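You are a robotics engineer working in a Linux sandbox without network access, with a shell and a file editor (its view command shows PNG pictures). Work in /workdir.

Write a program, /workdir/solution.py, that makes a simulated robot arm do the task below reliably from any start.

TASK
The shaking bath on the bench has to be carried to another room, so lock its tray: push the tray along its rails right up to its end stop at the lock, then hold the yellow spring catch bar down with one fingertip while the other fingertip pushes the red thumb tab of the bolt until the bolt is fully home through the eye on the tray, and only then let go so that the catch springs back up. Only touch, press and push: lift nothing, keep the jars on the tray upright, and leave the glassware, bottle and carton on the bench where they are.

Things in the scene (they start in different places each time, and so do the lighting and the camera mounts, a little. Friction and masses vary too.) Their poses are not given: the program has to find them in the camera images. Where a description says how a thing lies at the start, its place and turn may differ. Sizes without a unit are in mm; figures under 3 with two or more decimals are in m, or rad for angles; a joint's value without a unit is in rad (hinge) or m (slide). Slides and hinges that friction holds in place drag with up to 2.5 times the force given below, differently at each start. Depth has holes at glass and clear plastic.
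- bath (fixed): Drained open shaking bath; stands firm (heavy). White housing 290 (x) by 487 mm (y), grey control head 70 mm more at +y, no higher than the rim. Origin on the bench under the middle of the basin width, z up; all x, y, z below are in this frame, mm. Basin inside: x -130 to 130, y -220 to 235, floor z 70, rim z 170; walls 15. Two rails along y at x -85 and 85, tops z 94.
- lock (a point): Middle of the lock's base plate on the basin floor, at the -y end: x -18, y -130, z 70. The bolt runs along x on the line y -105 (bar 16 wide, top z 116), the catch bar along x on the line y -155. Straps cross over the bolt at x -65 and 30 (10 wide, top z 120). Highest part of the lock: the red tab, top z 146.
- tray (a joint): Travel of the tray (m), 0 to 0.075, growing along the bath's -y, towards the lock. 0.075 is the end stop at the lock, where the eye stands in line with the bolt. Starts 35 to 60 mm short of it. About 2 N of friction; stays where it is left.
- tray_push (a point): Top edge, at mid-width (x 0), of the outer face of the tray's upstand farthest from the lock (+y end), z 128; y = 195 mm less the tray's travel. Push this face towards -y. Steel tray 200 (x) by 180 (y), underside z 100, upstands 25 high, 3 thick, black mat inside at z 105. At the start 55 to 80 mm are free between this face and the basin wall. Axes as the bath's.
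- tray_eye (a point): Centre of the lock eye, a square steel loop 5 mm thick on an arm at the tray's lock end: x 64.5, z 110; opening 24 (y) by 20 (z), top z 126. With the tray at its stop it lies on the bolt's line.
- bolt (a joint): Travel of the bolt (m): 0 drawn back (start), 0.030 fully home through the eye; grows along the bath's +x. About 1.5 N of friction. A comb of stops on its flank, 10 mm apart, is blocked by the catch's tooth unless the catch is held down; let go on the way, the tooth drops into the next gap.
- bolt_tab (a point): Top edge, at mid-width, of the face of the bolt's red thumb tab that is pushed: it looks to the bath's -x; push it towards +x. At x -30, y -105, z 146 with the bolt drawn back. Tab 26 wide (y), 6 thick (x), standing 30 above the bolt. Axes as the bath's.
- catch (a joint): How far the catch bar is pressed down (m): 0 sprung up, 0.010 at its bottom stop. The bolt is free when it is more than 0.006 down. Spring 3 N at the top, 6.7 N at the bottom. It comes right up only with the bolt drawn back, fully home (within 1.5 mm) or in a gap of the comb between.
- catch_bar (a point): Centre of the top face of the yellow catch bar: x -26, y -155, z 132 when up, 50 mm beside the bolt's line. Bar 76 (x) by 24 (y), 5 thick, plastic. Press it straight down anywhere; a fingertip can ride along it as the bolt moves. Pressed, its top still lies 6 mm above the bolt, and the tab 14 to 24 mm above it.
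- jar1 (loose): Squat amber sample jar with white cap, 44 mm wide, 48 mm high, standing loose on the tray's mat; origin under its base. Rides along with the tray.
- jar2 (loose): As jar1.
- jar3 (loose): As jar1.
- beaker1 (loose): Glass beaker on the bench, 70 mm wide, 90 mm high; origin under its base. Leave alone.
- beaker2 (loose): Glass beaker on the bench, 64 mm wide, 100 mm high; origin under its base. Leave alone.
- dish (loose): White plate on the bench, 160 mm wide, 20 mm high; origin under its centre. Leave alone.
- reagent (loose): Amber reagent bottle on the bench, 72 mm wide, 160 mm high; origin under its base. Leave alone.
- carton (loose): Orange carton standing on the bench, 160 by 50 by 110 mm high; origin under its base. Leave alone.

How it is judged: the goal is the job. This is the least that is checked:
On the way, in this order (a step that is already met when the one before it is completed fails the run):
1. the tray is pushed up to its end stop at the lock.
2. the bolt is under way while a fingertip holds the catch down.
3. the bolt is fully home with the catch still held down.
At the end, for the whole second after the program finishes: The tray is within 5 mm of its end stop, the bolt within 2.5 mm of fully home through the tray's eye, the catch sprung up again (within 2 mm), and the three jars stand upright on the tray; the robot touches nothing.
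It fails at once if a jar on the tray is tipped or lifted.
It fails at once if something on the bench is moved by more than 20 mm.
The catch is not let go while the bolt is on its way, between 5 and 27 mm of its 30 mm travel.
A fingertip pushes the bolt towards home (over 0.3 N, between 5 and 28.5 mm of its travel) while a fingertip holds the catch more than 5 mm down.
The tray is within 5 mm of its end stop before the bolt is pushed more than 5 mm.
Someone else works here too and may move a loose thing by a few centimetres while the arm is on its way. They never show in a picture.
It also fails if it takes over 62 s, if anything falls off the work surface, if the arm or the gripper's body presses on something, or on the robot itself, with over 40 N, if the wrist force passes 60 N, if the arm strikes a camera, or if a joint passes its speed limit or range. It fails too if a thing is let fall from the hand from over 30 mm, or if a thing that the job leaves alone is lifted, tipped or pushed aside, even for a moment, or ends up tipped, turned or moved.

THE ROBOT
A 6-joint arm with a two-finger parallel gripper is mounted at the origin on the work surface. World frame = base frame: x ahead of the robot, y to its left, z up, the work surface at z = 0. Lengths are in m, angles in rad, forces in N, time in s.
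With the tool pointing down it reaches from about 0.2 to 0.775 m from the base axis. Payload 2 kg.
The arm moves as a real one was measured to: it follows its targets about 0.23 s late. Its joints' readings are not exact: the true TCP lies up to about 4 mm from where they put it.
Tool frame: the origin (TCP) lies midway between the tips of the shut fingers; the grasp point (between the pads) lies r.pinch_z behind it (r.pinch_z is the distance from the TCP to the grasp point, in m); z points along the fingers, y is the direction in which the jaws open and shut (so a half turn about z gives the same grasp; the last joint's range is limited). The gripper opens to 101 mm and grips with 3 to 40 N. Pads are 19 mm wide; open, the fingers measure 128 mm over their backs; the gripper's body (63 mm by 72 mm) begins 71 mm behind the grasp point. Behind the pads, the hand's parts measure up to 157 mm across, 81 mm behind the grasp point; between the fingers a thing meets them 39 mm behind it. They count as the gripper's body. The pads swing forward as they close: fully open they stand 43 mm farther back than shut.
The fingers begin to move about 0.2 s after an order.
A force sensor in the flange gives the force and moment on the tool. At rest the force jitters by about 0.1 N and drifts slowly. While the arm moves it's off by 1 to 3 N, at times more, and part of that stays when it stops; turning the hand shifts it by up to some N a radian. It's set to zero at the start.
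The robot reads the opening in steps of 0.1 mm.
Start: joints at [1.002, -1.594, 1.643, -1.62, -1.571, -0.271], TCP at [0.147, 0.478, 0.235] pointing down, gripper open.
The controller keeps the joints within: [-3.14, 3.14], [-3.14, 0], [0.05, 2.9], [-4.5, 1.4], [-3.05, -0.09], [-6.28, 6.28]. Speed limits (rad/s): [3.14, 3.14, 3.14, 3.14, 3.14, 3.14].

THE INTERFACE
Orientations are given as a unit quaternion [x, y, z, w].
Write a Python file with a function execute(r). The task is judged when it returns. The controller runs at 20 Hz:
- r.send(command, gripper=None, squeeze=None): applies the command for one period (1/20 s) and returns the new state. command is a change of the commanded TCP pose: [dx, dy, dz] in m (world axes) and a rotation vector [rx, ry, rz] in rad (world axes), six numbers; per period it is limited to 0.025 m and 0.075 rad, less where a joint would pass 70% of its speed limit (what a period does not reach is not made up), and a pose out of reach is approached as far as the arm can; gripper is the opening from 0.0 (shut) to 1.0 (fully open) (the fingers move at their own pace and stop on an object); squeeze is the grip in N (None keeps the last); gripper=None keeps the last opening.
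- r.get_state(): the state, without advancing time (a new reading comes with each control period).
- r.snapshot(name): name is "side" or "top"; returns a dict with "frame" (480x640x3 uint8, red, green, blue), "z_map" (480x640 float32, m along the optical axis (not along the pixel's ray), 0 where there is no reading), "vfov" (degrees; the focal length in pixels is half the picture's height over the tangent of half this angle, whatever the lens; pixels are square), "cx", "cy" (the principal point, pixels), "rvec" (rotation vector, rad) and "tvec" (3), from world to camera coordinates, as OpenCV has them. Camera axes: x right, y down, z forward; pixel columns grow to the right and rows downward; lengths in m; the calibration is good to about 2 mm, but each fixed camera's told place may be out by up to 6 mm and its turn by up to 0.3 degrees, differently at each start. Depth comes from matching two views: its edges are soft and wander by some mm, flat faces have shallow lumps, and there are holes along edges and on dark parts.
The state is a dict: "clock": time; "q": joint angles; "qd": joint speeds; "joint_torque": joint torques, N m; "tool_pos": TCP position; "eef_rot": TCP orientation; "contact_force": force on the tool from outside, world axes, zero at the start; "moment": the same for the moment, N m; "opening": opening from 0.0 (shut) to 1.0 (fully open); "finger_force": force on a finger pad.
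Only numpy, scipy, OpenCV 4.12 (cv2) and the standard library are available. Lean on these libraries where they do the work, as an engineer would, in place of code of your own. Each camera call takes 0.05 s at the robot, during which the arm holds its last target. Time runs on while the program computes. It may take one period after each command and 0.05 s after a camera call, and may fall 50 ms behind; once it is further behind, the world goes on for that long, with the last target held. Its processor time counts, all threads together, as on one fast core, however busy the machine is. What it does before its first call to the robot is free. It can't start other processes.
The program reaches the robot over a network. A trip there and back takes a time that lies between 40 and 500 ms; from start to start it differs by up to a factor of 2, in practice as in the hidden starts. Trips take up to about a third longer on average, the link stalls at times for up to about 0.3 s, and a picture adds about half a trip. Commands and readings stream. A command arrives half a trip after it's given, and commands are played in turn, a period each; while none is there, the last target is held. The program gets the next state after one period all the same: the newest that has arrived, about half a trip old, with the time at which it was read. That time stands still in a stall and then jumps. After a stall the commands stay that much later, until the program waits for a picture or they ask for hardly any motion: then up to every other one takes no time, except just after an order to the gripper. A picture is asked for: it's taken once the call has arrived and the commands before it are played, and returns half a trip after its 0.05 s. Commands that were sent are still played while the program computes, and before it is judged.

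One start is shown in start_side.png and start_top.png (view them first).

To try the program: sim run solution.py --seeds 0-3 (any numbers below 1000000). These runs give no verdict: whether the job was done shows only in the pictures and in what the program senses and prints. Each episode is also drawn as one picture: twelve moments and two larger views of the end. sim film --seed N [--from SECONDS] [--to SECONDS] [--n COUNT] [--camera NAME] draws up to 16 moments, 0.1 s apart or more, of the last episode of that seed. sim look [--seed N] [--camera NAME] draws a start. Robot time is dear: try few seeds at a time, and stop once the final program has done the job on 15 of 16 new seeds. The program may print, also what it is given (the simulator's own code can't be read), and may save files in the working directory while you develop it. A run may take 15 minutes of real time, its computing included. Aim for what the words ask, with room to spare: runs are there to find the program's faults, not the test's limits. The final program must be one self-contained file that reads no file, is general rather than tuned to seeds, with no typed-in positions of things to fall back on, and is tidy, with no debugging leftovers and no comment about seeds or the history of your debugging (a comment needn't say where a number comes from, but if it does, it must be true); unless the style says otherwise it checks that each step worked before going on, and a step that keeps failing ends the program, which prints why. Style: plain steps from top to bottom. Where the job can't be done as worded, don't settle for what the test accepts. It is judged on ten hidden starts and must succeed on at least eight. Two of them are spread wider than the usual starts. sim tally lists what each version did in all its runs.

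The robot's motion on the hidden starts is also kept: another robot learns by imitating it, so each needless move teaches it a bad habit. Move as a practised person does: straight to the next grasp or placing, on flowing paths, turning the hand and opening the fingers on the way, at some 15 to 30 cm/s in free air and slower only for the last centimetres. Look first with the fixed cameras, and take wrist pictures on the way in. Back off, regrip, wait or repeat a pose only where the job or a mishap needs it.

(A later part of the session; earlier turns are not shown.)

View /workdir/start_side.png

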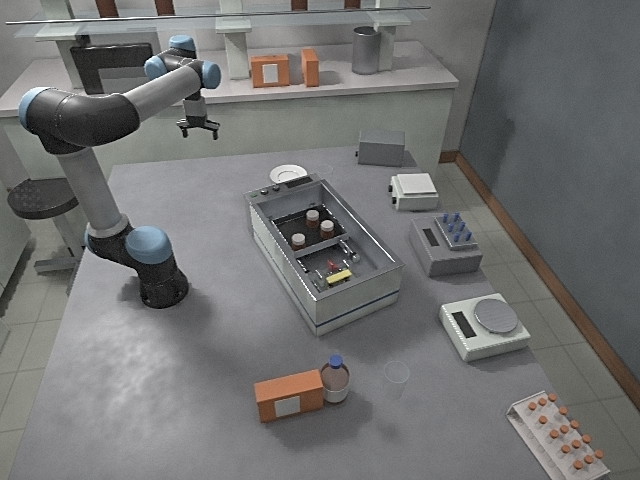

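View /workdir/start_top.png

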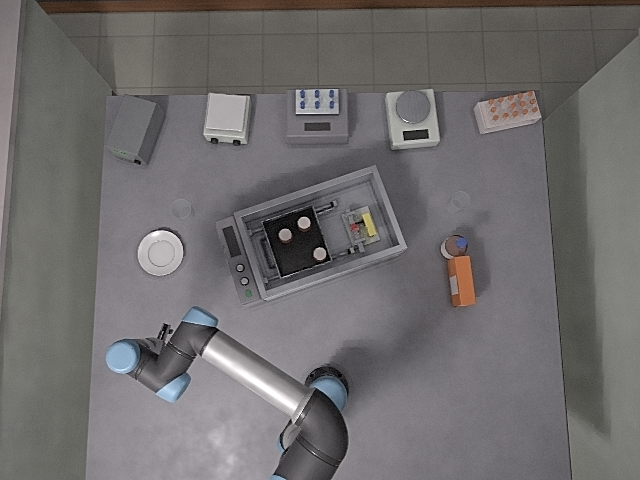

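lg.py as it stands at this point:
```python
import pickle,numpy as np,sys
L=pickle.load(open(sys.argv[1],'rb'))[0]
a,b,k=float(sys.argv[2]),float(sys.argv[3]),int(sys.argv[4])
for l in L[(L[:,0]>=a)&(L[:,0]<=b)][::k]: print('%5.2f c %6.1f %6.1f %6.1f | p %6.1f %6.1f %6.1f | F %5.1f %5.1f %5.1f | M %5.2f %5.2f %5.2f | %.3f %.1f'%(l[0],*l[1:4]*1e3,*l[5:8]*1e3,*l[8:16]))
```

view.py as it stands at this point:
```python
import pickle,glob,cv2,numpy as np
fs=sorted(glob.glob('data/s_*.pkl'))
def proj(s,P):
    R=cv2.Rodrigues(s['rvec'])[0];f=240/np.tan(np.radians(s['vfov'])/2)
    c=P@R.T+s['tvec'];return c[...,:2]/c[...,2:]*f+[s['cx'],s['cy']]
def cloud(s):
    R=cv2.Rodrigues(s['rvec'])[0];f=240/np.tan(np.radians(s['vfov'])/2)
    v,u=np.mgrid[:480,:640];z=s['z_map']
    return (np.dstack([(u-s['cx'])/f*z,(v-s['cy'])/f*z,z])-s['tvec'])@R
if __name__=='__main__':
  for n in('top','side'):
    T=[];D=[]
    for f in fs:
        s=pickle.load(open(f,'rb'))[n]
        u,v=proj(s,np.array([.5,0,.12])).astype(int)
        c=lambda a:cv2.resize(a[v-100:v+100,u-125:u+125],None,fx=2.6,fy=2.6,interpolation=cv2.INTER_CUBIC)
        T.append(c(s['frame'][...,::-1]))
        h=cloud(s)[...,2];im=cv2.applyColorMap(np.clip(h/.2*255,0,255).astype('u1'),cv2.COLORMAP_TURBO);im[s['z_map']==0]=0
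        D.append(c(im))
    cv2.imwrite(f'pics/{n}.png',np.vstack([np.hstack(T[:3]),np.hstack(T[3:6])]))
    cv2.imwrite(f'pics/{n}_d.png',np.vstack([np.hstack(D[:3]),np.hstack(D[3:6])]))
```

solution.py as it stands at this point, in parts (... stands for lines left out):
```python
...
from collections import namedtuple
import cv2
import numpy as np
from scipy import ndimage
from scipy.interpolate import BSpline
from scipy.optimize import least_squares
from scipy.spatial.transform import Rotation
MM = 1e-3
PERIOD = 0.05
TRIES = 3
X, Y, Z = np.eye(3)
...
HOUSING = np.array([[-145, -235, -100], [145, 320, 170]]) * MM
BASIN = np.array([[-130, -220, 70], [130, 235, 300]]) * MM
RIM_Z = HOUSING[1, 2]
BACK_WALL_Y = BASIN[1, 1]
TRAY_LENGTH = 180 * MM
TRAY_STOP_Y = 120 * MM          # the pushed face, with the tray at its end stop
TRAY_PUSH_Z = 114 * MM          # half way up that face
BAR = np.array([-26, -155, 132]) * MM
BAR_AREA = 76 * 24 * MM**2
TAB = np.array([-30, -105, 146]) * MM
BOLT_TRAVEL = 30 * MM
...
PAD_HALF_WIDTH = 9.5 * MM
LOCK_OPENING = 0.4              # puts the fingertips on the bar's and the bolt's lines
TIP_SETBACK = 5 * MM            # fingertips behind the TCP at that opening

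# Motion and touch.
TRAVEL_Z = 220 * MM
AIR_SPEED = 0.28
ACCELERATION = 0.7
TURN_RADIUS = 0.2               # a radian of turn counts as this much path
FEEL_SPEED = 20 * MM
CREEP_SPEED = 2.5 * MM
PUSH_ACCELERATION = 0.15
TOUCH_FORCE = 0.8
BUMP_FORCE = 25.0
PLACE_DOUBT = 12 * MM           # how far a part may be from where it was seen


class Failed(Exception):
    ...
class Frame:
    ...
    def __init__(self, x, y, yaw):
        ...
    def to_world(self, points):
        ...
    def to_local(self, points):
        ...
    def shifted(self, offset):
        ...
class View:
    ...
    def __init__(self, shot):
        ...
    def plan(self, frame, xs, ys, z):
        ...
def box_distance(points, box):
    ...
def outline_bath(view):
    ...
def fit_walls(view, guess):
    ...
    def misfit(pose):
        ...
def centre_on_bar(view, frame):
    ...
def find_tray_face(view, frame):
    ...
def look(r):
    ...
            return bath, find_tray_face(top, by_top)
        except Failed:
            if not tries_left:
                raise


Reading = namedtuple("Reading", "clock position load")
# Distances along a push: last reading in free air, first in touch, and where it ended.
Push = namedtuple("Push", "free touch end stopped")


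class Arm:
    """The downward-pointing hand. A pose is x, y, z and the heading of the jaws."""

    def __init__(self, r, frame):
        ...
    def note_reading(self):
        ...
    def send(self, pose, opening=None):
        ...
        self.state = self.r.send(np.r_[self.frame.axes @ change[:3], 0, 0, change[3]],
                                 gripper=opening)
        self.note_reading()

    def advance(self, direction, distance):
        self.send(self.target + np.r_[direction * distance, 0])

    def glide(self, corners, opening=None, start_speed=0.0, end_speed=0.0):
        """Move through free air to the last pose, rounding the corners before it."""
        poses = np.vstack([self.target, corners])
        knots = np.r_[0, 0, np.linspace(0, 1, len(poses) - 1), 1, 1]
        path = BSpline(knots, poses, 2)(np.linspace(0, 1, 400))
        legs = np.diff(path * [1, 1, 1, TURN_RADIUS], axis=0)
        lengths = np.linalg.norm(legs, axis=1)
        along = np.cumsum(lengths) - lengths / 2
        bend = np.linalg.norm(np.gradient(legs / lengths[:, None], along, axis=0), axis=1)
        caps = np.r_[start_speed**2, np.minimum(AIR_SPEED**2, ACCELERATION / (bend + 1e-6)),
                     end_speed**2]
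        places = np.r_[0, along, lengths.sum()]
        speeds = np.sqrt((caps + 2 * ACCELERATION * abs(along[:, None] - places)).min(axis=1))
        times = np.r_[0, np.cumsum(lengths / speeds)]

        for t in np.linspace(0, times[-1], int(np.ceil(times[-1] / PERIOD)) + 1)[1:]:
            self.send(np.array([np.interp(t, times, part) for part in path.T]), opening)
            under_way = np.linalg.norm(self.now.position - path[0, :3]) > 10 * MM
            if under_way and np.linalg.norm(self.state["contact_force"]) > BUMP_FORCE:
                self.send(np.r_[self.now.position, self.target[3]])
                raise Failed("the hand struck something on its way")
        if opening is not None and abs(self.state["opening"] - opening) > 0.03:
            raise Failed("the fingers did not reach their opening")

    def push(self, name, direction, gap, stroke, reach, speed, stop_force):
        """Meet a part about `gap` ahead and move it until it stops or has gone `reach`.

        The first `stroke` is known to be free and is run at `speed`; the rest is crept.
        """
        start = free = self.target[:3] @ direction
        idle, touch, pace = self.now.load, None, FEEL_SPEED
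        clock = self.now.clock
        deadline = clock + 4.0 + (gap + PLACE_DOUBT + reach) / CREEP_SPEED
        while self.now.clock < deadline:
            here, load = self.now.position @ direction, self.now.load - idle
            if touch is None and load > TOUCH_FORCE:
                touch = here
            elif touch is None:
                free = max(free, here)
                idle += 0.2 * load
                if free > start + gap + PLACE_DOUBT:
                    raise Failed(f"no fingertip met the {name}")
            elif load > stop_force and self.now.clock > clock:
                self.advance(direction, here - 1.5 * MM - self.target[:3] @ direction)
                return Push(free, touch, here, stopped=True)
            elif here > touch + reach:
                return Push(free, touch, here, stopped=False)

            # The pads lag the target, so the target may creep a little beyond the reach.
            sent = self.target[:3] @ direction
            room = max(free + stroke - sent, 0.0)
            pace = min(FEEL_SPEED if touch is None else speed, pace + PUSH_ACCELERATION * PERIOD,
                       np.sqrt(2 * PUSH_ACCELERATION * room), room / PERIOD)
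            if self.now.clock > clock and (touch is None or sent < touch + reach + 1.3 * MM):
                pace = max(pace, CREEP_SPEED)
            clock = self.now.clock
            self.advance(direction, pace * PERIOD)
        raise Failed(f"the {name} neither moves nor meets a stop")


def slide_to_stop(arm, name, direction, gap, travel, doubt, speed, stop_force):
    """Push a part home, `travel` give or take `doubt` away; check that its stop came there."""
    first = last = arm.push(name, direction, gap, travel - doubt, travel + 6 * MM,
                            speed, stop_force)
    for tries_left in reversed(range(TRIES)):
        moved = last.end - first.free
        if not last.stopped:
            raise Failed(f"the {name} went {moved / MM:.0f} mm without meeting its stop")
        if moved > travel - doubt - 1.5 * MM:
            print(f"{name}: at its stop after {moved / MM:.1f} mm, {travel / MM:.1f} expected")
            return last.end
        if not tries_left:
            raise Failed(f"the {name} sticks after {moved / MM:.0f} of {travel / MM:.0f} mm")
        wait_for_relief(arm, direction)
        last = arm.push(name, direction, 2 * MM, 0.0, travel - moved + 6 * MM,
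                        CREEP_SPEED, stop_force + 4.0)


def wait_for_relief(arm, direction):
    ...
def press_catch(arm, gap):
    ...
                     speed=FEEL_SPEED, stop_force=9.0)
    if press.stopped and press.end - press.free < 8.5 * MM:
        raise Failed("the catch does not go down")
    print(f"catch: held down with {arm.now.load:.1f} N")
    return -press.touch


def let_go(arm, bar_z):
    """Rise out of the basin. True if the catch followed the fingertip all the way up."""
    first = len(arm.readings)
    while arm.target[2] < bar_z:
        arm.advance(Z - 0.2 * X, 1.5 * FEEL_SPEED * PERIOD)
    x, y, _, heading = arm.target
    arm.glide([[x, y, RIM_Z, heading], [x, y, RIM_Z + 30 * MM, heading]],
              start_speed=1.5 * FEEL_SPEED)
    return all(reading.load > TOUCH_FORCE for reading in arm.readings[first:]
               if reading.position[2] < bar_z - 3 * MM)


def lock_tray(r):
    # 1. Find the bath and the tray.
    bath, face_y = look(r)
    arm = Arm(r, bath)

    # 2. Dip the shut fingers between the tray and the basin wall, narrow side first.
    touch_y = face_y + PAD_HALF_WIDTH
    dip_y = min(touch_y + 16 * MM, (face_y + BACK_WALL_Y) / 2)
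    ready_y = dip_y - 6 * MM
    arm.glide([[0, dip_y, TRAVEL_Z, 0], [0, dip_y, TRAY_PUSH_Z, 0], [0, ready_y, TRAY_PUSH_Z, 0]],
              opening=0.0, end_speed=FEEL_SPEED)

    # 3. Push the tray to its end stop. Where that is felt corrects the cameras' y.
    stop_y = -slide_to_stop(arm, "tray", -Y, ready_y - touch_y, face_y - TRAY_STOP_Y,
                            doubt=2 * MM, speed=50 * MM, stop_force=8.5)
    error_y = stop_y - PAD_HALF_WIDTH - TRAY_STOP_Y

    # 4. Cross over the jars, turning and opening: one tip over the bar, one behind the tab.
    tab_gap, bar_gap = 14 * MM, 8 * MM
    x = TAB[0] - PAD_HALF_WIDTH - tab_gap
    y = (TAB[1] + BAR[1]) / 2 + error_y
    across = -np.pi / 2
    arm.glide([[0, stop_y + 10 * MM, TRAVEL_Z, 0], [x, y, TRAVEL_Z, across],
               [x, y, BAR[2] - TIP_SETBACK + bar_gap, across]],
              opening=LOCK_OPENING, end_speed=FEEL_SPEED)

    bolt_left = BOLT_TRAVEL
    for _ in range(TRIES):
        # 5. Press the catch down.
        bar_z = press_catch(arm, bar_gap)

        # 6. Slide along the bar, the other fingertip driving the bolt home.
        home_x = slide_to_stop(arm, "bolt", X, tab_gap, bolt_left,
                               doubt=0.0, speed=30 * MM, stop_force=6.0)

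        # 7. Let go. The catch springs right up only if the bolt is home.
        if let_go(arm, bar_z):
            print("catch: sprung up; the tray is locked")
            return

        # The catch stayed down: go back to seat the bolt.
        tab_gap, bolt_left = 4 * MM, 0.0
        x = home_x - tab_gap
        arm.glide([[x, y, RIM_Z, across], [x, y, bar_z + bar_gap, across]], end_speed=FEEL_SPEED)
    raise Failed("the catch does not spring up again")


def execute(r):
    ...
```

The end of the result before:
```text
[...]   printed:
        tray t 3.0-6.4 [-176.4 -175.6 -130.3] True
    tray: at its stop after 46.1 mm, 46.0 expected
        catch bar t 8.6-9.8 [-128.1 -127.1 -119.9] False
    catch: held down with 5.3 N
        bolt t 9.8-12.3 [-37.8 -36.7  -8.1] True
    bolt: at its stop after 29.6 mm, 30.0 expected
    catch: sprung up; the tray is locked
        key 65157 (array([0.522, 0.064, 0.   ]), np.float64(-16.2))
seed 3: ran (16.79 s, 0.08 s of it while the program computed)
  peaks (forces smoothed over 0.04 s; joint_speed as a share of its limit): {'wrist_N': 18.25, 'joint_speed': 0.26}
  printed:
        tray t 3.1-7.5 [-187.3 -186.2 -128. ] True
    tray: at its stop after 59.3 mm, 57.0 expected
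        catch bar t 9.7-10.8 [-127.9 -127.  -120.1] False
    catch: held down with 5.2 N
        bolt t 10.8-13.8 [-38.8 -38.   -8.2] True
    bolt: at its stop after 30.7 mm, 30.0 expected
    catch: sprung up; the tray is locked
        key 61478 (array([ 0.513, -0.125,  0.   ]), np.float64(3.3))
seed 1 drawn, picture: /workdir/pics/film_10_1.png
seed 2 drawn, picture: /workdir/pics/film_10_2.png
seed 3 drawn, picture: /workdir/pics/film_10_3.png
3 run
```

```bash
cd /workdir; python3 lg.py data/r_22382.pkl 2 17 2 | cut -c1-90,112-; cat > chk.py <<'E'
import sys,pickle,glob,os
from solution import *
fs=sorted(glob.glob('data/r_*.pkl'),key=os.path.getmtime)[-int(sys.argv[1]):]
from view import proj
o=[]
for f in fs:
    L,sh,b=pickle.load(open(f,'rb'))
    class R:
        def snapshot(s,n):return sh[n]
    bath,face=look(R());col=[]
    for d in(sh,b):
        u,v=proj(d['side'],bath.to_world(np.array([0,-.04,.13]))).astype(int)
        col.append(cv2.resize(d['side']['frame'][v-48:v+42,u-48:u+48,::-1],None,fx=4,fy=4,interpolation=cv2.INTER_CUBIC))
    o.append(np.vstack(col))
while len(o)%5:o.append(o[0]*0)
cv2.imwrite('pics/chk.png',np.vstack([np.hstack(o[i:i+5]) for i in range(0,len(o),5)]))
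E
python3 chk.py 3
```

View /workdir/pics/chk.png

```text
 2.02 c  -52.5  271.6  205.3 | p  -97.0  337.7  215.7 | F   0.6   1.1  -0.6 | M  0.00 -0.0
 2.13 c  -37.3  249.9  200.2 | p  -80.4  313.9  212.4 | F   0.1   3.9  -0.4 | M  0.00 -0.0
 2.23 c  -22.4  228.5  193.6 | p  -65.1  292.0  208.8 | F   4.2   1.1  -0.8 | M  0.00 -0.0
 2.33 c  -10.3  211.2  185.6 | p  -49.9  270.2  204.4 | F   1.5   1.1   0.9 | M -0.00 -0.0
 2.43 c   -2.7  200.3  176.8 | p  -35.0  248.8  198.8 | F   0.2  -0.2   0.1 | M -0.03 -0.0
 2.53 c   -0.0  196.5  168.1 | p  -21.8  229.6  192.0 | F   1.8   2.6   0.6 | M -0.07 -0.0
 2.63 c    0.0  196.4  156.2 | p  -11.7  214.5  184.0 | F   2.4   0.9   0.9 | M -0.10 -0.0
 2.73 c    0.0  195.9  138.0 | p   -5.4  205.0  175.4 | F   1.4   0.6   1.1 | M -0.08 -0.0
 2.83 c    0.0  194.4  122.8 | p   -2.4  200.5  165.9 | F   1.8   0.9   1.4 | M -0.03 -0.0
 2.93 c    0.0  191.9  114.9 | p   -0.7  197.6  150.9 | F   1.1   1.5   1.4 | M  0.01 -0.0
 3.03 c    0.0  189.5  114.0 | p   -0.1  195.8  136.5 | F   2.5   1.0  -0.2 | M  0.01 -0.0
 3.12 c    0.0  187.5  114.0 | p   -0.1  193.9  126.1 | F   1.8   0.9   0.3 | M -0.01 -0.0
 3.23 c    0.0  185.5  114.0 | p   -0.1  191.5  119.1 | F   2.4   1.5  -0.9 | M -0.00 -0.0
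 3.33 c    0.0  183.5  114.0 | p   -0.0  189.6  116.4 | F   1.6   1.9  -0.1 | M  0.01 -0.0
 3.43 c    0.0  181.5  114.0 | p   -0.0  187.3  114.9 | F   1.8   1.6   0.5 | M  0.01 -0.0
 3.53 c    0.0  179.5  114.0 | p   -0.0  185.3  114.4 | F   1.2   2.1  -0.1 | M  0.00 -0.0
 3.63 c    0.0  177.5  114.0 | p    0.0  183.3  114.2 | F   2.3   1.6  -0.6 | M -0.01 -0.0
 3.73 c    0.0  175.5  114.0 | p    0.0  181.5  114.1 | F   2.0   5.9   1.1 | M  1.44  0.1
 3.83 c    0.0  172.4  114.0 | p    0.0  179.7  114.1 | F   1.3   5.3   0.9 | M  1.03  0.1
 3.93 c    0.0  167.8  114.0 | p    0.0  177.6  114.1 | F   0.7   5.5   1.0 | M  1.08  0.2
 4.03 c    0.0  162.8  114.0 | p    0.0  175.0  114.1 | F   1.0   5.7   1.4 | M  1.12  0.2
 4.13 c    0.0  157.8  114.0 | p    0.0  171.5  114.1 | F   1.3   5.3   1.7 | M  1.11  0.2
 4.22 c    0.0  152.8  114.0 | p    0.0  167.5  114.1 | F   1.0   4.7   1.3 | M  1.10  0.3
 4.33 c    0.0  147.8  114.0 | p    0.0  162.4  114.1 | F   0.5   5.1   2.6 | M  1.11  0.3
 4.43 c    0.0  142.8  114.0 | p    0.0  157.6  114.1 | F   0.5   4.8   2.5 | M  1.09  0.3
 4.53 c    0.0  138.0  114.0 | p    0.0  152.6  114.1 | F   1.0   5.1   2.3 | M  1.10  0.4
 4.63 c    0.0  134.6  114.0 | p   -0.0  147.6  114.1 | F   1.6   4.9   2.3 | M  1.10  0.4
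 4.72 c    0.0  133.3  114.0 | p   -0.0  143.2  114.1 | F   0.6   4.7   2.7 | M  1.05  0.4
 4.83 c    0.0  133.0  114.0 | p   -0.0  138.8  114.1 | F   0.5   4.8   2.6 | M  0.99  0.4
 4.93 c    0.0  132.8  114.0 | p   -0.0  136.1  114.1 | F   0.1   4.6   2.4 | M  0.98  0.4
 5.03 c    0.0  132.5  114.0 | p   -0.0  134.6  114.1 | F   0.4   4.5   2.4 | M  0.98  0.4
 5.13 c    0.0  132.3  114.0 | p   -0.0  133.8  114.1 | F   1.0   4.8   2.4 | M  0.99  0.4
 5.23 c    0.0  132.0  114.0 | p   -0.0  133.3  114.1 | F   0.8   5.3   2.5 | M  0.99  0.4
 5.33 c    0.0  131.8  114.0 | p   -0.0  133.0  114.1 | F   0.5   5.3   2.2 | M  1.02  0.4
 5.42 c    0.0  131.5  114.0 | p   -0.0  132.7  114.1 | F   0.6   4.8   2.1 | M  1.00  0.4
 5.53 c    0.0  131.3  114.0 | p   -0.0  132.4  114.1 | F   0.8   4.8   2.8 | M  1.00  0.4
 5.63 c    0.0  131.0  114.0 | p   -0.0  132.2  114.1 | F   0.8   5.1   2.4 | M  1.01  0.4
 5.72 c    0.0  130.8  114.0 | p   -0.0  131.9  114.1 | F   0.3   5.0   2.4 | M  1.01  0.4
 5.83 c    0.0  130.5  114.0 | p   -0.0  131.7  114.1 | F   0.3   4.8   2.5 | M  1.02  0.4
 5.93 c    0.0  130.3  114.0 | p   -0.0  131.4  114.1 | F   0.4   4.8   2.2 | M  1.01  0.4
 6.03 c    0.0  130.0  114.0 | p   -0.0  131.2  114.1 | F   0.0   4.7   2.6 | M  1.01  0.4
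 6.13 c    0.0  129.8  114.0 | p   -0.0  130.9  114.1 | F   0.6   5.1   2.3 | M  1.00  0.4
 6.23 c    0.0  129.5  114.0 | p   -0.0  130.7  114.1 | F   0.4   5.2   2.1 | M  1.01  0.4
 6.33 c    0.0  129.3  114.0 | p   -0.0  130.4  114.1 | F   0.2   5.0   2.2 | M  1.00  0.4
 6.43 c    0.0  129.0  114.0 | p   -0.0  130.2  114.1 | F   0.6   5.4   2.5 | M  1.01  0.4
 6.53 c    0.0  128.8  114.0 | p   -0.0  129.9  114.1 | F   0.2   5.1   2.1 | M  1.01  0.4
 6.63 c    0.0  128.5  114.0 | p   -0.0  129.7  114.1 | F   0.5   5.0   2.2 | M  1.00  0.4
 6.73 c    0.0  128.3  114.0 | p   -0.0  129.4  114.0 | F   0.0   4.9   2.5 | M  1.00  0.4
 6.82 c    0.0  128.0  114.0 | p   -0.0  129.2  114.1 | F   0.4   5.0   2.0 | M  1.01  0.4
 6.93 c    0.0  127.8  114.0 | p   -0.0  129.0  114.1 | F   0.2   6.8   2.6 | M  1.49  0.5
 7.03 c    0.0  127.5  114.0 | p   -0.0  129.0  114.1 | F   0.5   7.9   3.1 | M  1.95  0.5
 7.12 c    0.0  127.3  114.0 | p   -0.0  129.0  114.1 | F   0.1   9.3   4.0 | M  2.38  0.6
 7.23 c    0.0  127.0  114.0 | p   -0.0  128.9  114.1 | F  -0.2  10.6   4.2 | M  2.88  0.6
 7.33 c   -0.0  130.5  115.6 | p   -0.0  128.9  114.1 | F  -0.4  12.3   4.6 | M  3.33  0.7
 7.43 c   -0.1  130.9  123.7 | p   -0.0  129.1  114.1 | F   0.8   7.8   2.3 | M  1.94  0.4
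 7.53 c   -0.4  130.3  138.6 | p   -0.1  129.4  114.9 | F   1.3   1.5  -0.7 | M -0.02 -0.0
 7.63 c   -1.5  126.3  158.5 | p   -0.2  130.1  119.9 | F   1.4   1.5  -1.0 | M  0.02 -0.0
 7.72 c   -3.5  117.9  176.6 | p   -0.3  130.0  128.8 | F   2.0   1.0  -0.4 | M  0.04 -0.0
 7.83 c   -6.4  104.7  192.2 | p   -0.7  127.7  144.6 | F   0.7   3.2   1.1 | M  0.06 -0.0
 7.93 c   -9.7   88.6  203.3 | p   -1.8  122.2  161.3 | F   1.4   0.8   0.9 | M  0.06 -0.0
 8.03 c  -13.2   71.6  210.6 | p   -3.8  112.7  177.3 | F   0.9   3.4  -0.1 | M  0.08 -0.0
 8.13 c  -16.8   54.0  215.4 | p   -6.5   99.9  190.9 | F   2.2   1.4   0.2 | M  0.04 -0.0
 8.22 c  -20.4   36.2  218.3 | p   -9.4   86.2  200.6 | F   0.7   1.8  -0.3 | M  0.02 -0.0
 8.33 c  -23.9   18.3  219.7 | p  -13.1   68.5  208.8 | F  -0.3   0.8   0.3 | M  0.01 -0.0
 8.43 c  -27.5    0.2  220.0 | p  -16.6   51.4  213.9 | F   1.1   0.9   0.4 | M  0.00  0.0
 8.53 c  -31.1  -17.8  219.4 | p  -20.2   33.8  217.0 | F  -0.7   1.1  -0.0 | M -0.01 -0.0
 8.63 c  -34.7  -35.8  217.8 | p  -23.8   16.0  218.6 | F  -0.2   1.2   0.1 | M -0.00  0.0
 8.73 c  -38.3  -53.8  214.9 | p  -27.4   -1.9  219.0 | F   0.3  -0.7  -0.8 | M  0.01 -0.0
 8.83 c  -41.8  -71.6  210.3 | p  -30.9  -19.9  218.4 | F  -0.3  -0.9   0.2 | M -0.02 -0.0
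 8.93 c  -45.3  -89.0  203.2 | p  -34.5  -37.9  216.4 | F  -2.6   1.2  -1.7 | M -0.00 -0.0
 9.03 c  -48.5 -105.7  192.4 | p  -38.0  -55.8  213.2 | F  -1.8  -0.5  -0.6 | M -0.01 -0.0
 9.13 c  -51.2 -118.9  177.8 | p  -41.5  -73.4  207.8 | F  -2.4   0.9   1.3 | M -0.02  0.0
 9.23 c  -52.7 -126.8  161.2 | p  -44.9  -90.4  199.5 | F  -1.4  -0.1   1.6 | M -0.04  0.0
 9.33 c  -53.4 -130.0  146.0 | p  -47.8 -105.3  188.0 | F  -3.0  -0.4   1.0 | M -0.08  0.0
 9.43 c  -53.5 -130.6  137.0 | p  -50.2 -116.7  174.0 | F  -2.8   0.6   1.0 | M -0.09  0.0
 9.53 c  -53.5 -130.6  134.0 | p  -51.7 -123.4  160.7 | F  -3.8   0.6  -0.6 | M -0.06  0.0
 9.63 c  -53.5 -130.6  132.0 | p  -52.7 -127.6  147.8 | F  -3.6   0.3  -0.2 | M -0.03  0.0
 9.73 c  -53.5 -130.6  130.0 | p  -53.2 -129.3  140.3 | F  -2.7   0.3   0.4 | M -0.02  0.0
 9.83 c  -53.5 -130.6  128.0 | p  -53.4 -130.0  135.7 | F  -2.8   0.3   0.4 | M -0.01  0.0
 9.93 c  -53.5 -130.6  126.0 | p  -53.4 -130.4  132.6 | F  -2.7   0.8  -0.0 | M -0.02  0.0
10.03 c  -53.5 -130.6  124.0 | p  -53.5 -130.5  130.1 | F  -2.8   0.4   0.2 | M -0.01  0.0
10.13 c  -53.5 -130.6  122.0 | p  -53.5 -130.6  127.9 | F  -2.8   0.4   0.7 | M  0.00  0.0
10.22 c  -53.5 -130.6  120.0 | p  -53.5 -130.6  126.2 | F  -3.6   1.2   3.6 | M  0.22  0.3
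10.33 c  -53.5 -130.6  118.9 | p  -53.4 -130.6  124.1 | F  -3.8   1.3   3.9 | M  0.27  0.3
10.43 c  -53.5 -130.6  118.8 | p  -53.4 -130.7  122.2 | F  -4.1   1.8   5.5 | M  0.29  0.4
10.53 c  -53.5 -130.6  118.8 | p  -53.4 -130.7  120.7 | F  -4.1   1.8   4.9 | M  0.32  0.4
10.63 c  -53.5 -130.6  118.8 | p  -53.4 -130.7  119.9 | F  -4.2   2.1   5.1 | M  0.34  0.4
10.73 c  -51.5 -130.6  118.8 | p  -53.4 -130.7  119.5 | F  -4.4   2.0   5.5 | M  0.37  0.5
10.83 c  -49.5 -130.6  118.8 | p  -53.3 -130.6  119.3 | F  -6.0   2.4   5.4 | M  0.46  1.0
10.93 c  -47.5 -130.6  118.8 | p  -52.7 -130.7  119.1 | F  -8.5   1.7   5.8 | M  0.26  1.8
11.03 c  -45.5 -130.6  118.8 | p  -51.4 -130.8  119.1 | F  -8.8   1.2   5.7 | M  0.05  1.8
11.13 c  -43.5 -130.6  118.8 | p  -49.5 -130.9  119.1 | F  -8.8   1.0   5.5 | M -0.09  1.8
11.23 c  -41.5 -130.6  118.8 | p  -47.7 -131.0  119.1 | F  -9.0   0.6   5.7 | M -0.12  1.8
11.33 c  -39.5 -130.6  118.8 | p  -45.7 -131.0  119.1 | F  -8.8   1.1   5.5 | M -0.14  1.8
11.43 c  -37.5 -130.6  118.8 | p  -43.7 -131.0  119.1 | F  -9.4   0.4   5.1 | M -0.14  1.8
11.53 c  -35.5 -130.6  118.8 | p  -41.9 -131.0  119.1 | F  -8.9   0.1   5.0 | M -0.15  1.8
11.63 c  -33.5 -130.6  118.8 | p  -39.7 -131.0  119.1 | F  -9.3   0.6   5.4 | M -0.15  1.8
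11.73 c  -31.5 -130.6  118.8 | p  -37.7 -131.0  119.1 | F  -8.9   0.2   5.0 | M -0.14  1.8
11.83 c  -29.5 -130.6  118.8 | p  -35.8 -131.0  119.1 | F -11.3   0.7   6.8 | M -0.04  2.5
11.93 c  -26.6 -130.6  118.8 | p  -33.9 -131.0  119.1 | F -10.8   0.4   6.5 | M -0.02  2.5
12.03 c  -23.6 -130.6  118.8 | p  -31.9 -131.0  119.1 | F -10.6   0.4   6.3 | M -0.01  2.5
12.13 c  -20.6 -130.6  118.8 | p  -29.4 -131.0  119.1 | F -11.1   1.0   5.7 | M  0.00  2.5
12.23 c  -17.6 -130.6  118.8 | p  -26.7 -131.0  119.1 | F -11.3   1.7   6.3 | M  0.03  2.5
12.33 c  -14.6 -130.6  118.8 | p  -23.9 -131.0  119.1 | F -10.8   0.3   6.1 | M  0.02  2.5
12.43 c  -11.6 -130.6  118.8 | p  -20.9 -131.0  119.1 | F -11.3   0.6   6.3 | M  0.05  2.5
12.53 c   -8.6 -130.6  118.8 | p  -17.9 -131.0  119.1 | F -11.4   1.1   6.4 | M  0.06  2.5
12.63 c   -6.7 -130.6  118.8 | p  -14.9 -130.9  119.1 | F -11.2   1.4   6.7 | M  0.07  2.5
12.72 c   -6.5 -130.6  118.8 | p  -12.3 -130.9  119.1 | F -11.6   0.9   6.3 | M  0.07  2.5
12.83 c   -6.2 -130.6  118.8 | p   -9.7 -130.9  119.1 | F -10.8   1.1   5.9 | M  0.08  2.4
12.93 c   -6.0 -130.6  118.8 | p   -8.3 -130.9  119.1 | F -10.5   1.4   6.0 | M  0.07  2.4
13.03 c   -5.7 -130.6  118.8 | p   -7.5 -130.9  119.1 | F -10.9   1.1   6.2 | M  0.05  2.4
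13.13 c   -5.5 -130.6  118.8 | p   -7.0 -130.9  119.1 | F -10.9   0.9   6.4 | M  0.03  2.4
13.23 c   -5.2 -130.6  118.8 | p   -6.7 -130.9  119.1 | F -10.9   0.9   6.0 | M  0.02  2.4
13.33 c   -5.0 -130.6  118.8 | p   -6.5 -130.9  119.1 | F -12.5   1.4   6.8 | M  0.11  2.9
13.43 c   -4.7 -130.6  118.8 | p   -6.4 -131.0  119.1 | F -14.2   1.5   7.3 | M  0.24  3.5
13.53 c   -7.9 -130.6  118.8 | p   -6.3 -131.0  119.1 | F -16.5   2.0   8.8 | M  0.40  4.2
13.63 c   -8.5 -130.6  121.8 | p   -6.3 -131.0  119.1 | F -17.2   1.9   8.7 | M  0.45  4.3
13.73 c   -9.1 -130.6  124.8 | p   -6.7 -131.0  119.3 | F  -6.3  -0.0   4.1 | M -0.39  1.0
13.83 c   -9.7 -130.6  127.8 | p   -7.0 -131.0  121.1 | F  -0.0  -0.8   3.7 | M -0.40 -0.8
13.93 c   -9.7 -130.6  134.2 | p   -7.6 -130.9  123.5 | F   0.8   0.2   3.4 | M -0.32 -1.2
14.03 c   -9.7 -130.6  147.6 | p   -8.4 -130.8  126.1 | F  -0.0   0.1   2.1 | M -0.21 -0.9
14.12 c   -9.7 -130.6  167.6 | p   -9.3 -130.6  130.0 | F  -2.6   0.6  -0.9 | M  0.01  0.0
14.23 c   -9.7 -130.6  185.3 | p   -9.6 -130.6  139.7 | F  -3.6   0.3   0.7 | M  0.00  0.0
14.33 c   -9.7 -130.6  196.1 | p   -9.4 -130.7  154.0 | F  -3.7   0.4   0.1 | M -0.01  0.0
14.43 c   -9.7 -130.6  200.0 | p   -9.3 -130.9  170.0 | F  -2.9   1.3  -0.4 | M -0.01  0.0
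```

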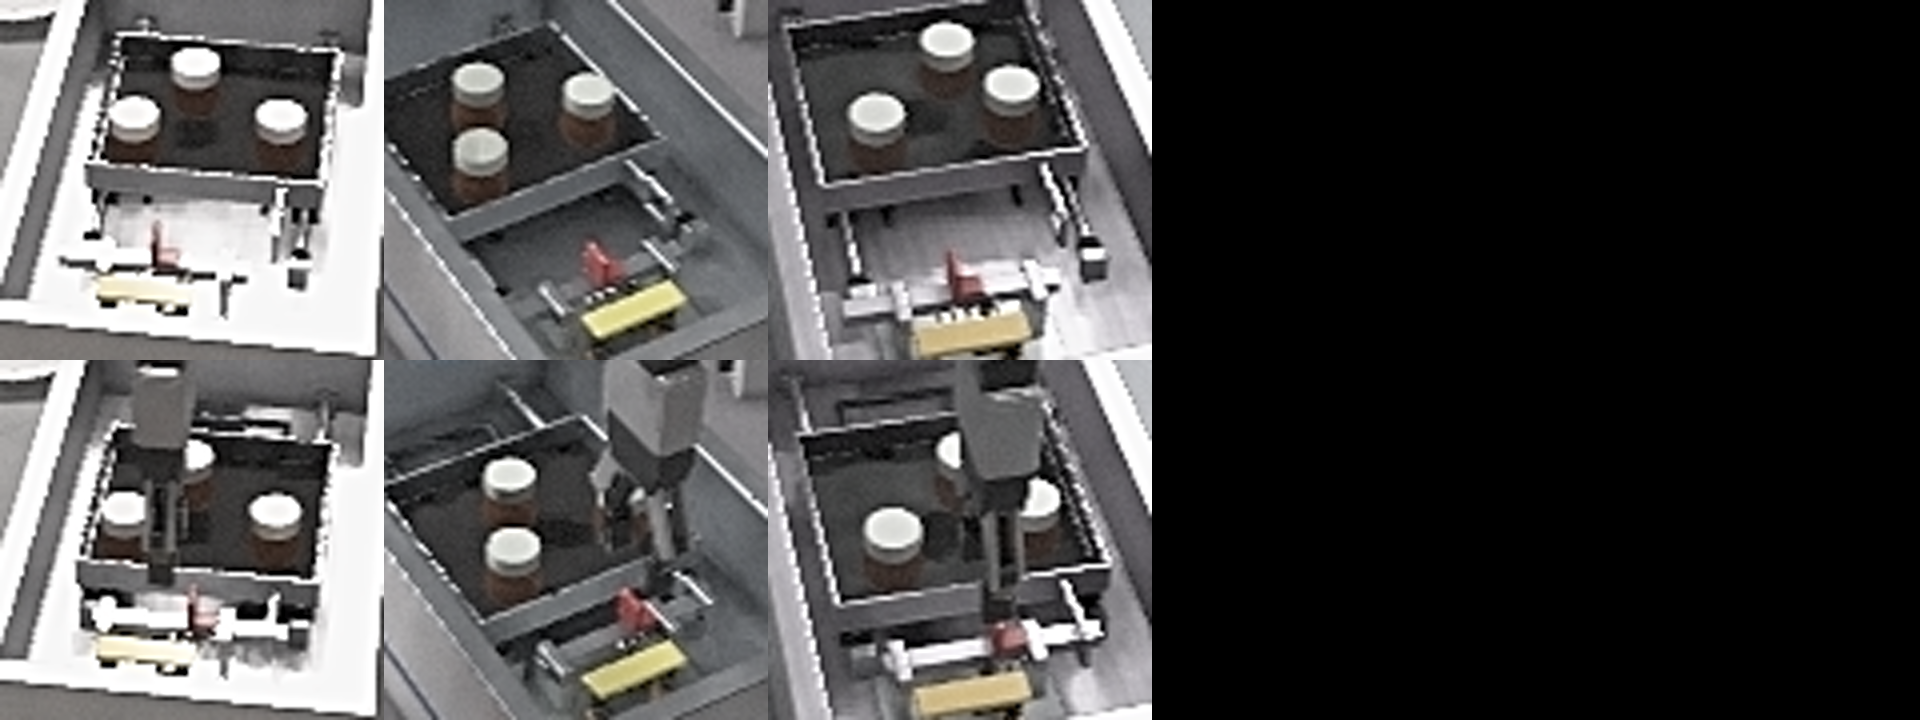

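```bash
cd /workdir; python3 - <<'E'
s=open('solution.py').read()
def rep(a,b):
    global s
    assert s.count(a)==1,a
    s=s.replace(a,b)
rep("CREEP_SPEED = 2.5 * MM\n","")
rep('''# Distances along a push''','''# How to push a part: speed over its stroke, speed beyond it, and the load that marks a stop.
Manner = namedtuple("Manner", "speed creep stop_force")
# Distances along a push''')
rep('''stopped")

''','''stopped")

TRAY_MANNER = Manner(speed=50 * MM, creep=5 * MM, stop_force=8.5)
CATCH_MANNER = Manner(speed=FEEL_SPEED, creep=2 * MM, stop_force=8.0)
BOLT_MANNER = Manner(speed=30 * MM, creep=2.5 * MM, stop_force=6.0)

''')
rep('''    def glide(''','''    def settle(self):
        """Hold still until the readings have caught up with the target."""
        until = self.now.clock + 0.8
        while self.now.clock < until:
            self.send(self.target)

    def glide(''')
rep('''        for t in np.linspace(0, times''','''        left = self.now.position
        for t in np.linspace(0, times''')
rep("self.now.position - path[0, :3]","self.now.position - left")
rep("stroke, reach, speed, stop_force):","stroke, reach, manner):")
rep("is known to be free and is run at `speed`; the rest is crept.","is known to be free and is run briskly; the rest is crept.\n        At a stop the hand eases back.")
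rep("reach) / CREEP_SPEED","reach) / manner.creep")
rep("load > stop_force and","load > manner.stop_force and")
rep('''            pace = min(FEEL_SPEED if touch is None else speed, pace + PUSH_ACCELERATION * PERIOD,
                       np.sqrt(2 * PUSH_ACCELERATION * room), room / PERIOD)''','''            pace = min(FEEL_SPEED if touch is None else manner.speed,
                       pace + PUSH_ACCELERATION * PERIOD,
                       np.sqrt(2 * PUSH_ACCELERATION * room), room / PERIOD)''')
rep("max(pace, CREEP_SPEED)","max(pace, manner.creep)")
a=s.index("def slide_to_stop");b=s.index("def let_go")
s=s[:a]+'''def slide_to_stop(arm, name, direction, gap, travel, tolerance, manner):
    """Push a part to its stop, `travel` away. Returns how far along `direction` that was felt."""
    reach = travel + 10 * MM
    first = last = arm.push(name, direction, gap, travel, reach, manner)
    for tries_left in reversed(range(TRIES)):
        moved = last.end - first.free
        if not last.stopped:
            raise Failed(f"the {name} went {moved / MM:.0f} mm without meeting its stop")
        if moved > travel - tolerance:
            print(f"{name}: at its stop after {moved / MM:.1f} mm, {travel / MM:.1f} expected")
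            return last.end
        if not tries_left:
            raise Failed(f"the {name} sticks after {moved / MM:.0f} of {travel / MM:.0f} mm")
        arm.settle()
        firmer = manner._replace(stop_force=manner.stop_force + 4.0)
        last = arm.push(name, direction, 2 * MM, 0.0, reach - moved, firmer)


def press_catch(arm, gap):
    """Hold the catch 7 to 9 mm down, off its bottom stop. Returns the TCP's z at first touch."""
    press = arm.push("catch bar", -Z, gap, 9 * MM, 6.8 * MM, CATCH_MANNER)
    if press.stopped:
        if press.end - press.free < 8.5 * MM:
            raise Failed("the catch does not go down")
        arm.settle()
    print(f"catch: held down with {arm.now.load:.1f} N")
    return -press.touch


'''+s[b:]
rep("doubt=2 * MM, speed=50 * MM, stop_force=8.5)","tolerance=4 * MM, manner=TRAY_MANNER)")
rep("doubt=0.0, speed=30 * MM, stop_force=6.0)","tolerance=1.5 * MM, manner=BOLT_MANNER)")
open('solution.py','w').write(s)
w=open('wrap.txt').read()
w=w.replace("    _ex(P())","""        def send(s,*a,**k):
            st=dict(r.send(*a,**k));p=A[0].frame.to_local(st['tool_pos'])
            if 'stall' not in F and p[1]<-.1 and p[2]<.1285: F['stall']=6
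            if F.get('stall',0)>0: F['stall']-=1;return F['last']
            if 'spike' not in F and 0<p[1]<.14 and p[2]<.12: F['spike']=1;st['finger_force']=5.
            F['last']=st;return st
    F={}
    global let_go
    og=let_go
    def let_go(a,z):
        ok=og(a,z)
        if 'lg' not in F: F['lg']=1;return False
        return ok
    _ex(P())""")
open('wrapf.txt','w').write(w)
E
cat solution.py wrapf.txt > devf.py; sim run devf.py --seeds 4; cat solution.py wrap.txt > dev.py; sim run dev.py --seeds 5-8; python3 chk.py 5
```

View /workdir/pics/chk.png

```text
seed 4: ran (24.42 s, 0.06 s of it while the program computed)
  peaks (forces smoothed over 0.04 s; joint_speed as a share of its limit): {'wrist_N': 18.67, 'joint_speed': 0.24}
  printed:
        tray t 3.0-4.9 [-180.  -178.8 -139.3] True
        tray t 5.7-7.8 [-135.4 -135.2 -133.6] True
    tray: at its stop after 46.4 mm, 45.0 expected
        catch bar t 10.0-13.0 [-129.2 -122.4 -117.3] True
    catch: held down with 5.5 N
        bolt t 13.8-16.9 [-36.1 -35.1  -5.3] True
    bolt: at its stop after 30.8 mm, 30.0 expected
        catch bar t 18.3-19.3 [-128.3 -127.  -120. ] False
    catch: held down with 5.2 N
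        bolt t 19.3-21.5 [-5.5 -5.5 -5.4] True
    bolt: at its stop after 0.2 mm, 0.0 expected
    catch: sprung up; the tray is locked
        key 67238 (array([0.592, 0.077, 0.   ]), np.float64(-16.8))
seed 4 drawn, picture: /workdir/pics/film_11_4.png
1 run
seed 5: ran (3.18 s, 0.08 s of it while the program computed)
  peaks (forces smoothed over 0.04 s; joint_speed as a share of its limit): {'wrist_N': 0.02, 'joint_speed': 0.0}
  printed:
    Stopped: the tray is not seen on its rails
        key 42828 []
seed 6: ran (15.86 s, 0.1 s of it while the program computed)
  peaks (forces smoothed over 0.04 s; joint_speed as a share of its limit): {'wrist_N': 18.6, 'joint_speed': 0.23}
  printed:
        tray t 3.3-6.0 [-163.8 -163.3 -127.7] True
    tray: at its stop after 36.1 mm, 35.0 expected
        catch bar t 8.2-9.7 [-127.7 -127.2 -120. ] False
    catch: held down with 5.1 N
        bolt t 9.7-12.9 [-34.5 -33.6  -4. ] True
    bolt: at its stop after 30.5 mm, 30.0 expected
    catch: sprung up; the tray is locked
        key 23062 (array([ 0.616, -0.037,  0.   ]), np.float64(-4.9))
seed 7: ran (15.33 s, 0.09 s of it while the program computed)
  peaks (forces smoothed over 0.04 s; joint_speed as a share of its limit): {'wrist_N': 20.28, 'joint_speed': 0.23}
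  printed:
        tray t 3.0-5.6 [-182.9 -182.4 -129.8] True
    tray: at its stop after 53.1 mm, 54.0 expected
        catch bar t 7.8-9.1 [-127.8 -127.2 -120.2] False
    catch: held down with 5.2 N
        bolt t 9.1-12.4 [-30.1 -29.6  -0.4] True
    bolt: at its stop after 29.7 mm, 30.0 expected
    catch: sprung up; the tray is locked
        key 28212 (array([0.564, 0.068, 0.   ]), np.float64(-10.8))
seed 8: ran (15.03 s, 0.09 s of it while the program computed)
  peaks (forces smoothed over 0.04 s; joint_speed as a share of its limit): {'wrist_N': 18.82, 'joint_speed': 0.28}
  printed:
        tray t 2.7-5.5 [-172.1 -171.1 -132.5] True
    tray: at its stop after 39.6 mm, 36.0 expected
        catch bar t 7.7-9.1 [-127.9 -127.4 -120.2] False
    catch: held down with 5.2 N
        bolt t 9.1-12.2 [-36.4 -35.7  -6.1] True
    bolt: at its stop after 30.3 mm, 30.0 expected
    catch: sprung up; the tray is locked
        key 33544 (array([0.524, 0.022, 0.   ]), np.float64(11.5))
seed 5 drawn, picture: /workdir/pics/film_15_5.png
seed 6 drawn, picture: /workdir/pics/film_15_6.png
seed 7 drawn, picture: /workdir/pics/film_15_7.png
seed 8 drawn, picture: /workdir/pics/film_15_8.png
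4 run
Traceback (most recent call last):
  File "/workdir/chk.py", line 10, in <module>
    bath,face=look(R());col=[]
              ~~~~^^^^^
  File "/workdir/solution.py", line 188, in look
    return bath, find_tray_face(top, by_top)
                 ~~~~~~~~~~~~~~^^^^^^^^^^^^^
  File "/workdir/solution.py", line 171, in find_tray_face
    raise Failed("the tray is not seen on its rails")
solution.Failed: the tray is not seen on its rails
```

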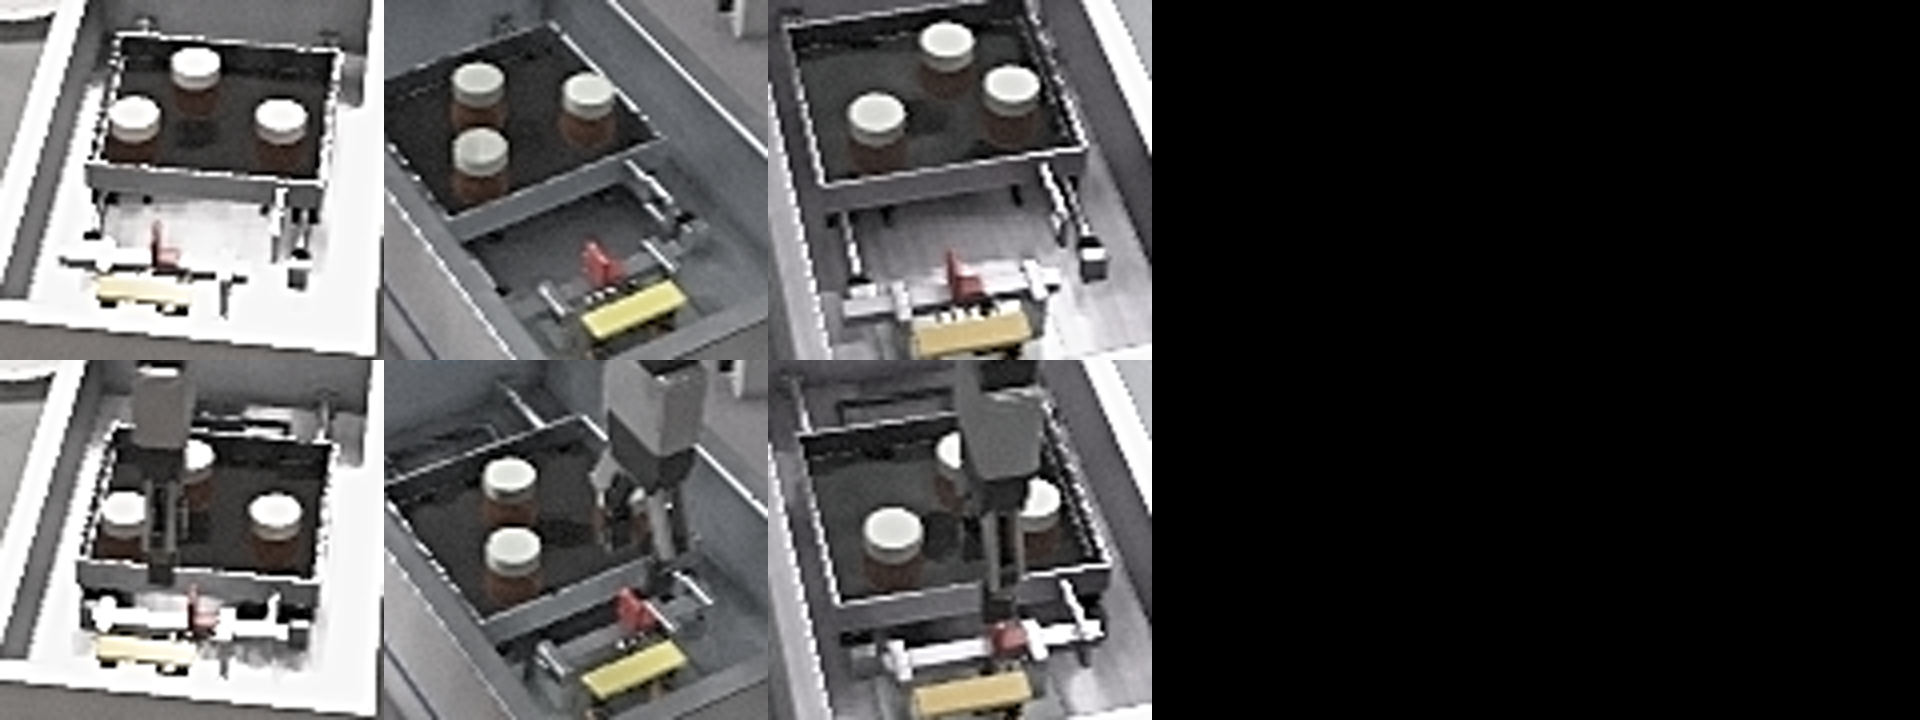

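```bash
cd /workdir; cat > t3.py <<'E'
import sys,pickle,glob,os
from solution import *
np.set_printoptions(precision=1,suppress=True,linewidth=170)
T={22382:(128.9,-6.4,52.9),65157:(130.3,-8.1,45.7),61478:(128,-8.2,58.7),67238:(133.6,-5.3,45.8),23062:(127.7,-4,35.9),28212:(129.8,-.4,52.9),33544:(132.5,-6.1,39.1),42828:(np.nan,)*3}
ims=[]
for k,(sy,hx,tr) in T.items():
    L,sh,b=pickle.load(open(f'data/r_{k}.pkl','rb'))
    top,side=View(sh['top']),View(sh['side']);ro=outline_bath(top);td=fit_walls(top,ro);tc=centre_on_bar(top,td);sd=fit_walls(side,ro)
    bath=Frame(*((tc.origin+sd.origin)/2)[:2],(tc.yaw+sd.yaw)/2)
    e=lambda F:np.array([bath.to_local(F.to_world(TAB))[0]*1e3+30-(hx+9.5),bath.to_local(F.to_world(.12*Y))[1]*1e3-(sy-9.5)])
    ys = np.arange(-80, 225) * MM
    im=top.plan(tc, np.arange(-110, 111) * MM, ys, 120 * MM)
    grey = top.plan(tc, np.arange(-85, 86, 3) * MM, ys, 120 * MM).mean(axis=-1)
    shade = np.log1p(np.median(grey, axis=1))
    f=ys[np.convolve(shade,np.ones(174),'valid').argmin()]*1e3+86.5+90
    print(k,bath.origin[:2]*1e3,'topdepth',e(td),'topcol',e(tc),'side',e(sd),'travel',f-120,tr)
    im=im[...,::-1].astype('u1').copy()
    if tr==tr:
        for y in(tr+200,tr+20):cv2.line(im,(0,int(y)),(40,int(y)),(0,255,0))
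    ims.append(im)
cv2.imwrite('pics/plan.png',np.hstack(ims))
E
python3 t3.py
```

View /workdir/pics/plan.png

```text
22382 [610.3 -12.2] topdepth [-5.4  2.3] topcol [-6.4  5.4] side [ 0.2 -4.2] travel 50.5 52.9
65157 [521.8  64.5] topdepth [-0.9 -2.5] topcol [-2.6 -1.1] side [-0.2 -0.5] travel 45.5 45.7
61478 [ 512.5 -125.4] topdepth [-2.3  0.1] topcol [-2. -0.] side [-0.6  3. ] travel 56.5 58.7
67238 [592.3  77.4] topdepth [-5.4 -4.9] topcol [-6.8 -4.1] side [-1.6 -4.1] travel 44.5 45.8
23062 [616.1 -36.9] topdepth [-7.   2.4] topcol [-7.6  2.8] side [-3.4  0.8] travel 34.5 35.9
28212 [563.5  68.5] topdepth [-11.2  -5.1] topcol [-11.5  -3.9] side [-6.7  3.3] travel 53.5 52.9
33544 [523.5  21.7] topdepth [-3.1 -5.5] topcol [-5.4 -3.2] side [-1.4 -2.8] travel 35.5 39.1
42828 [548.  152.8] topdepth [nan nan] topcol [nan nan] side [nan nan] travel 57.5 nan
```

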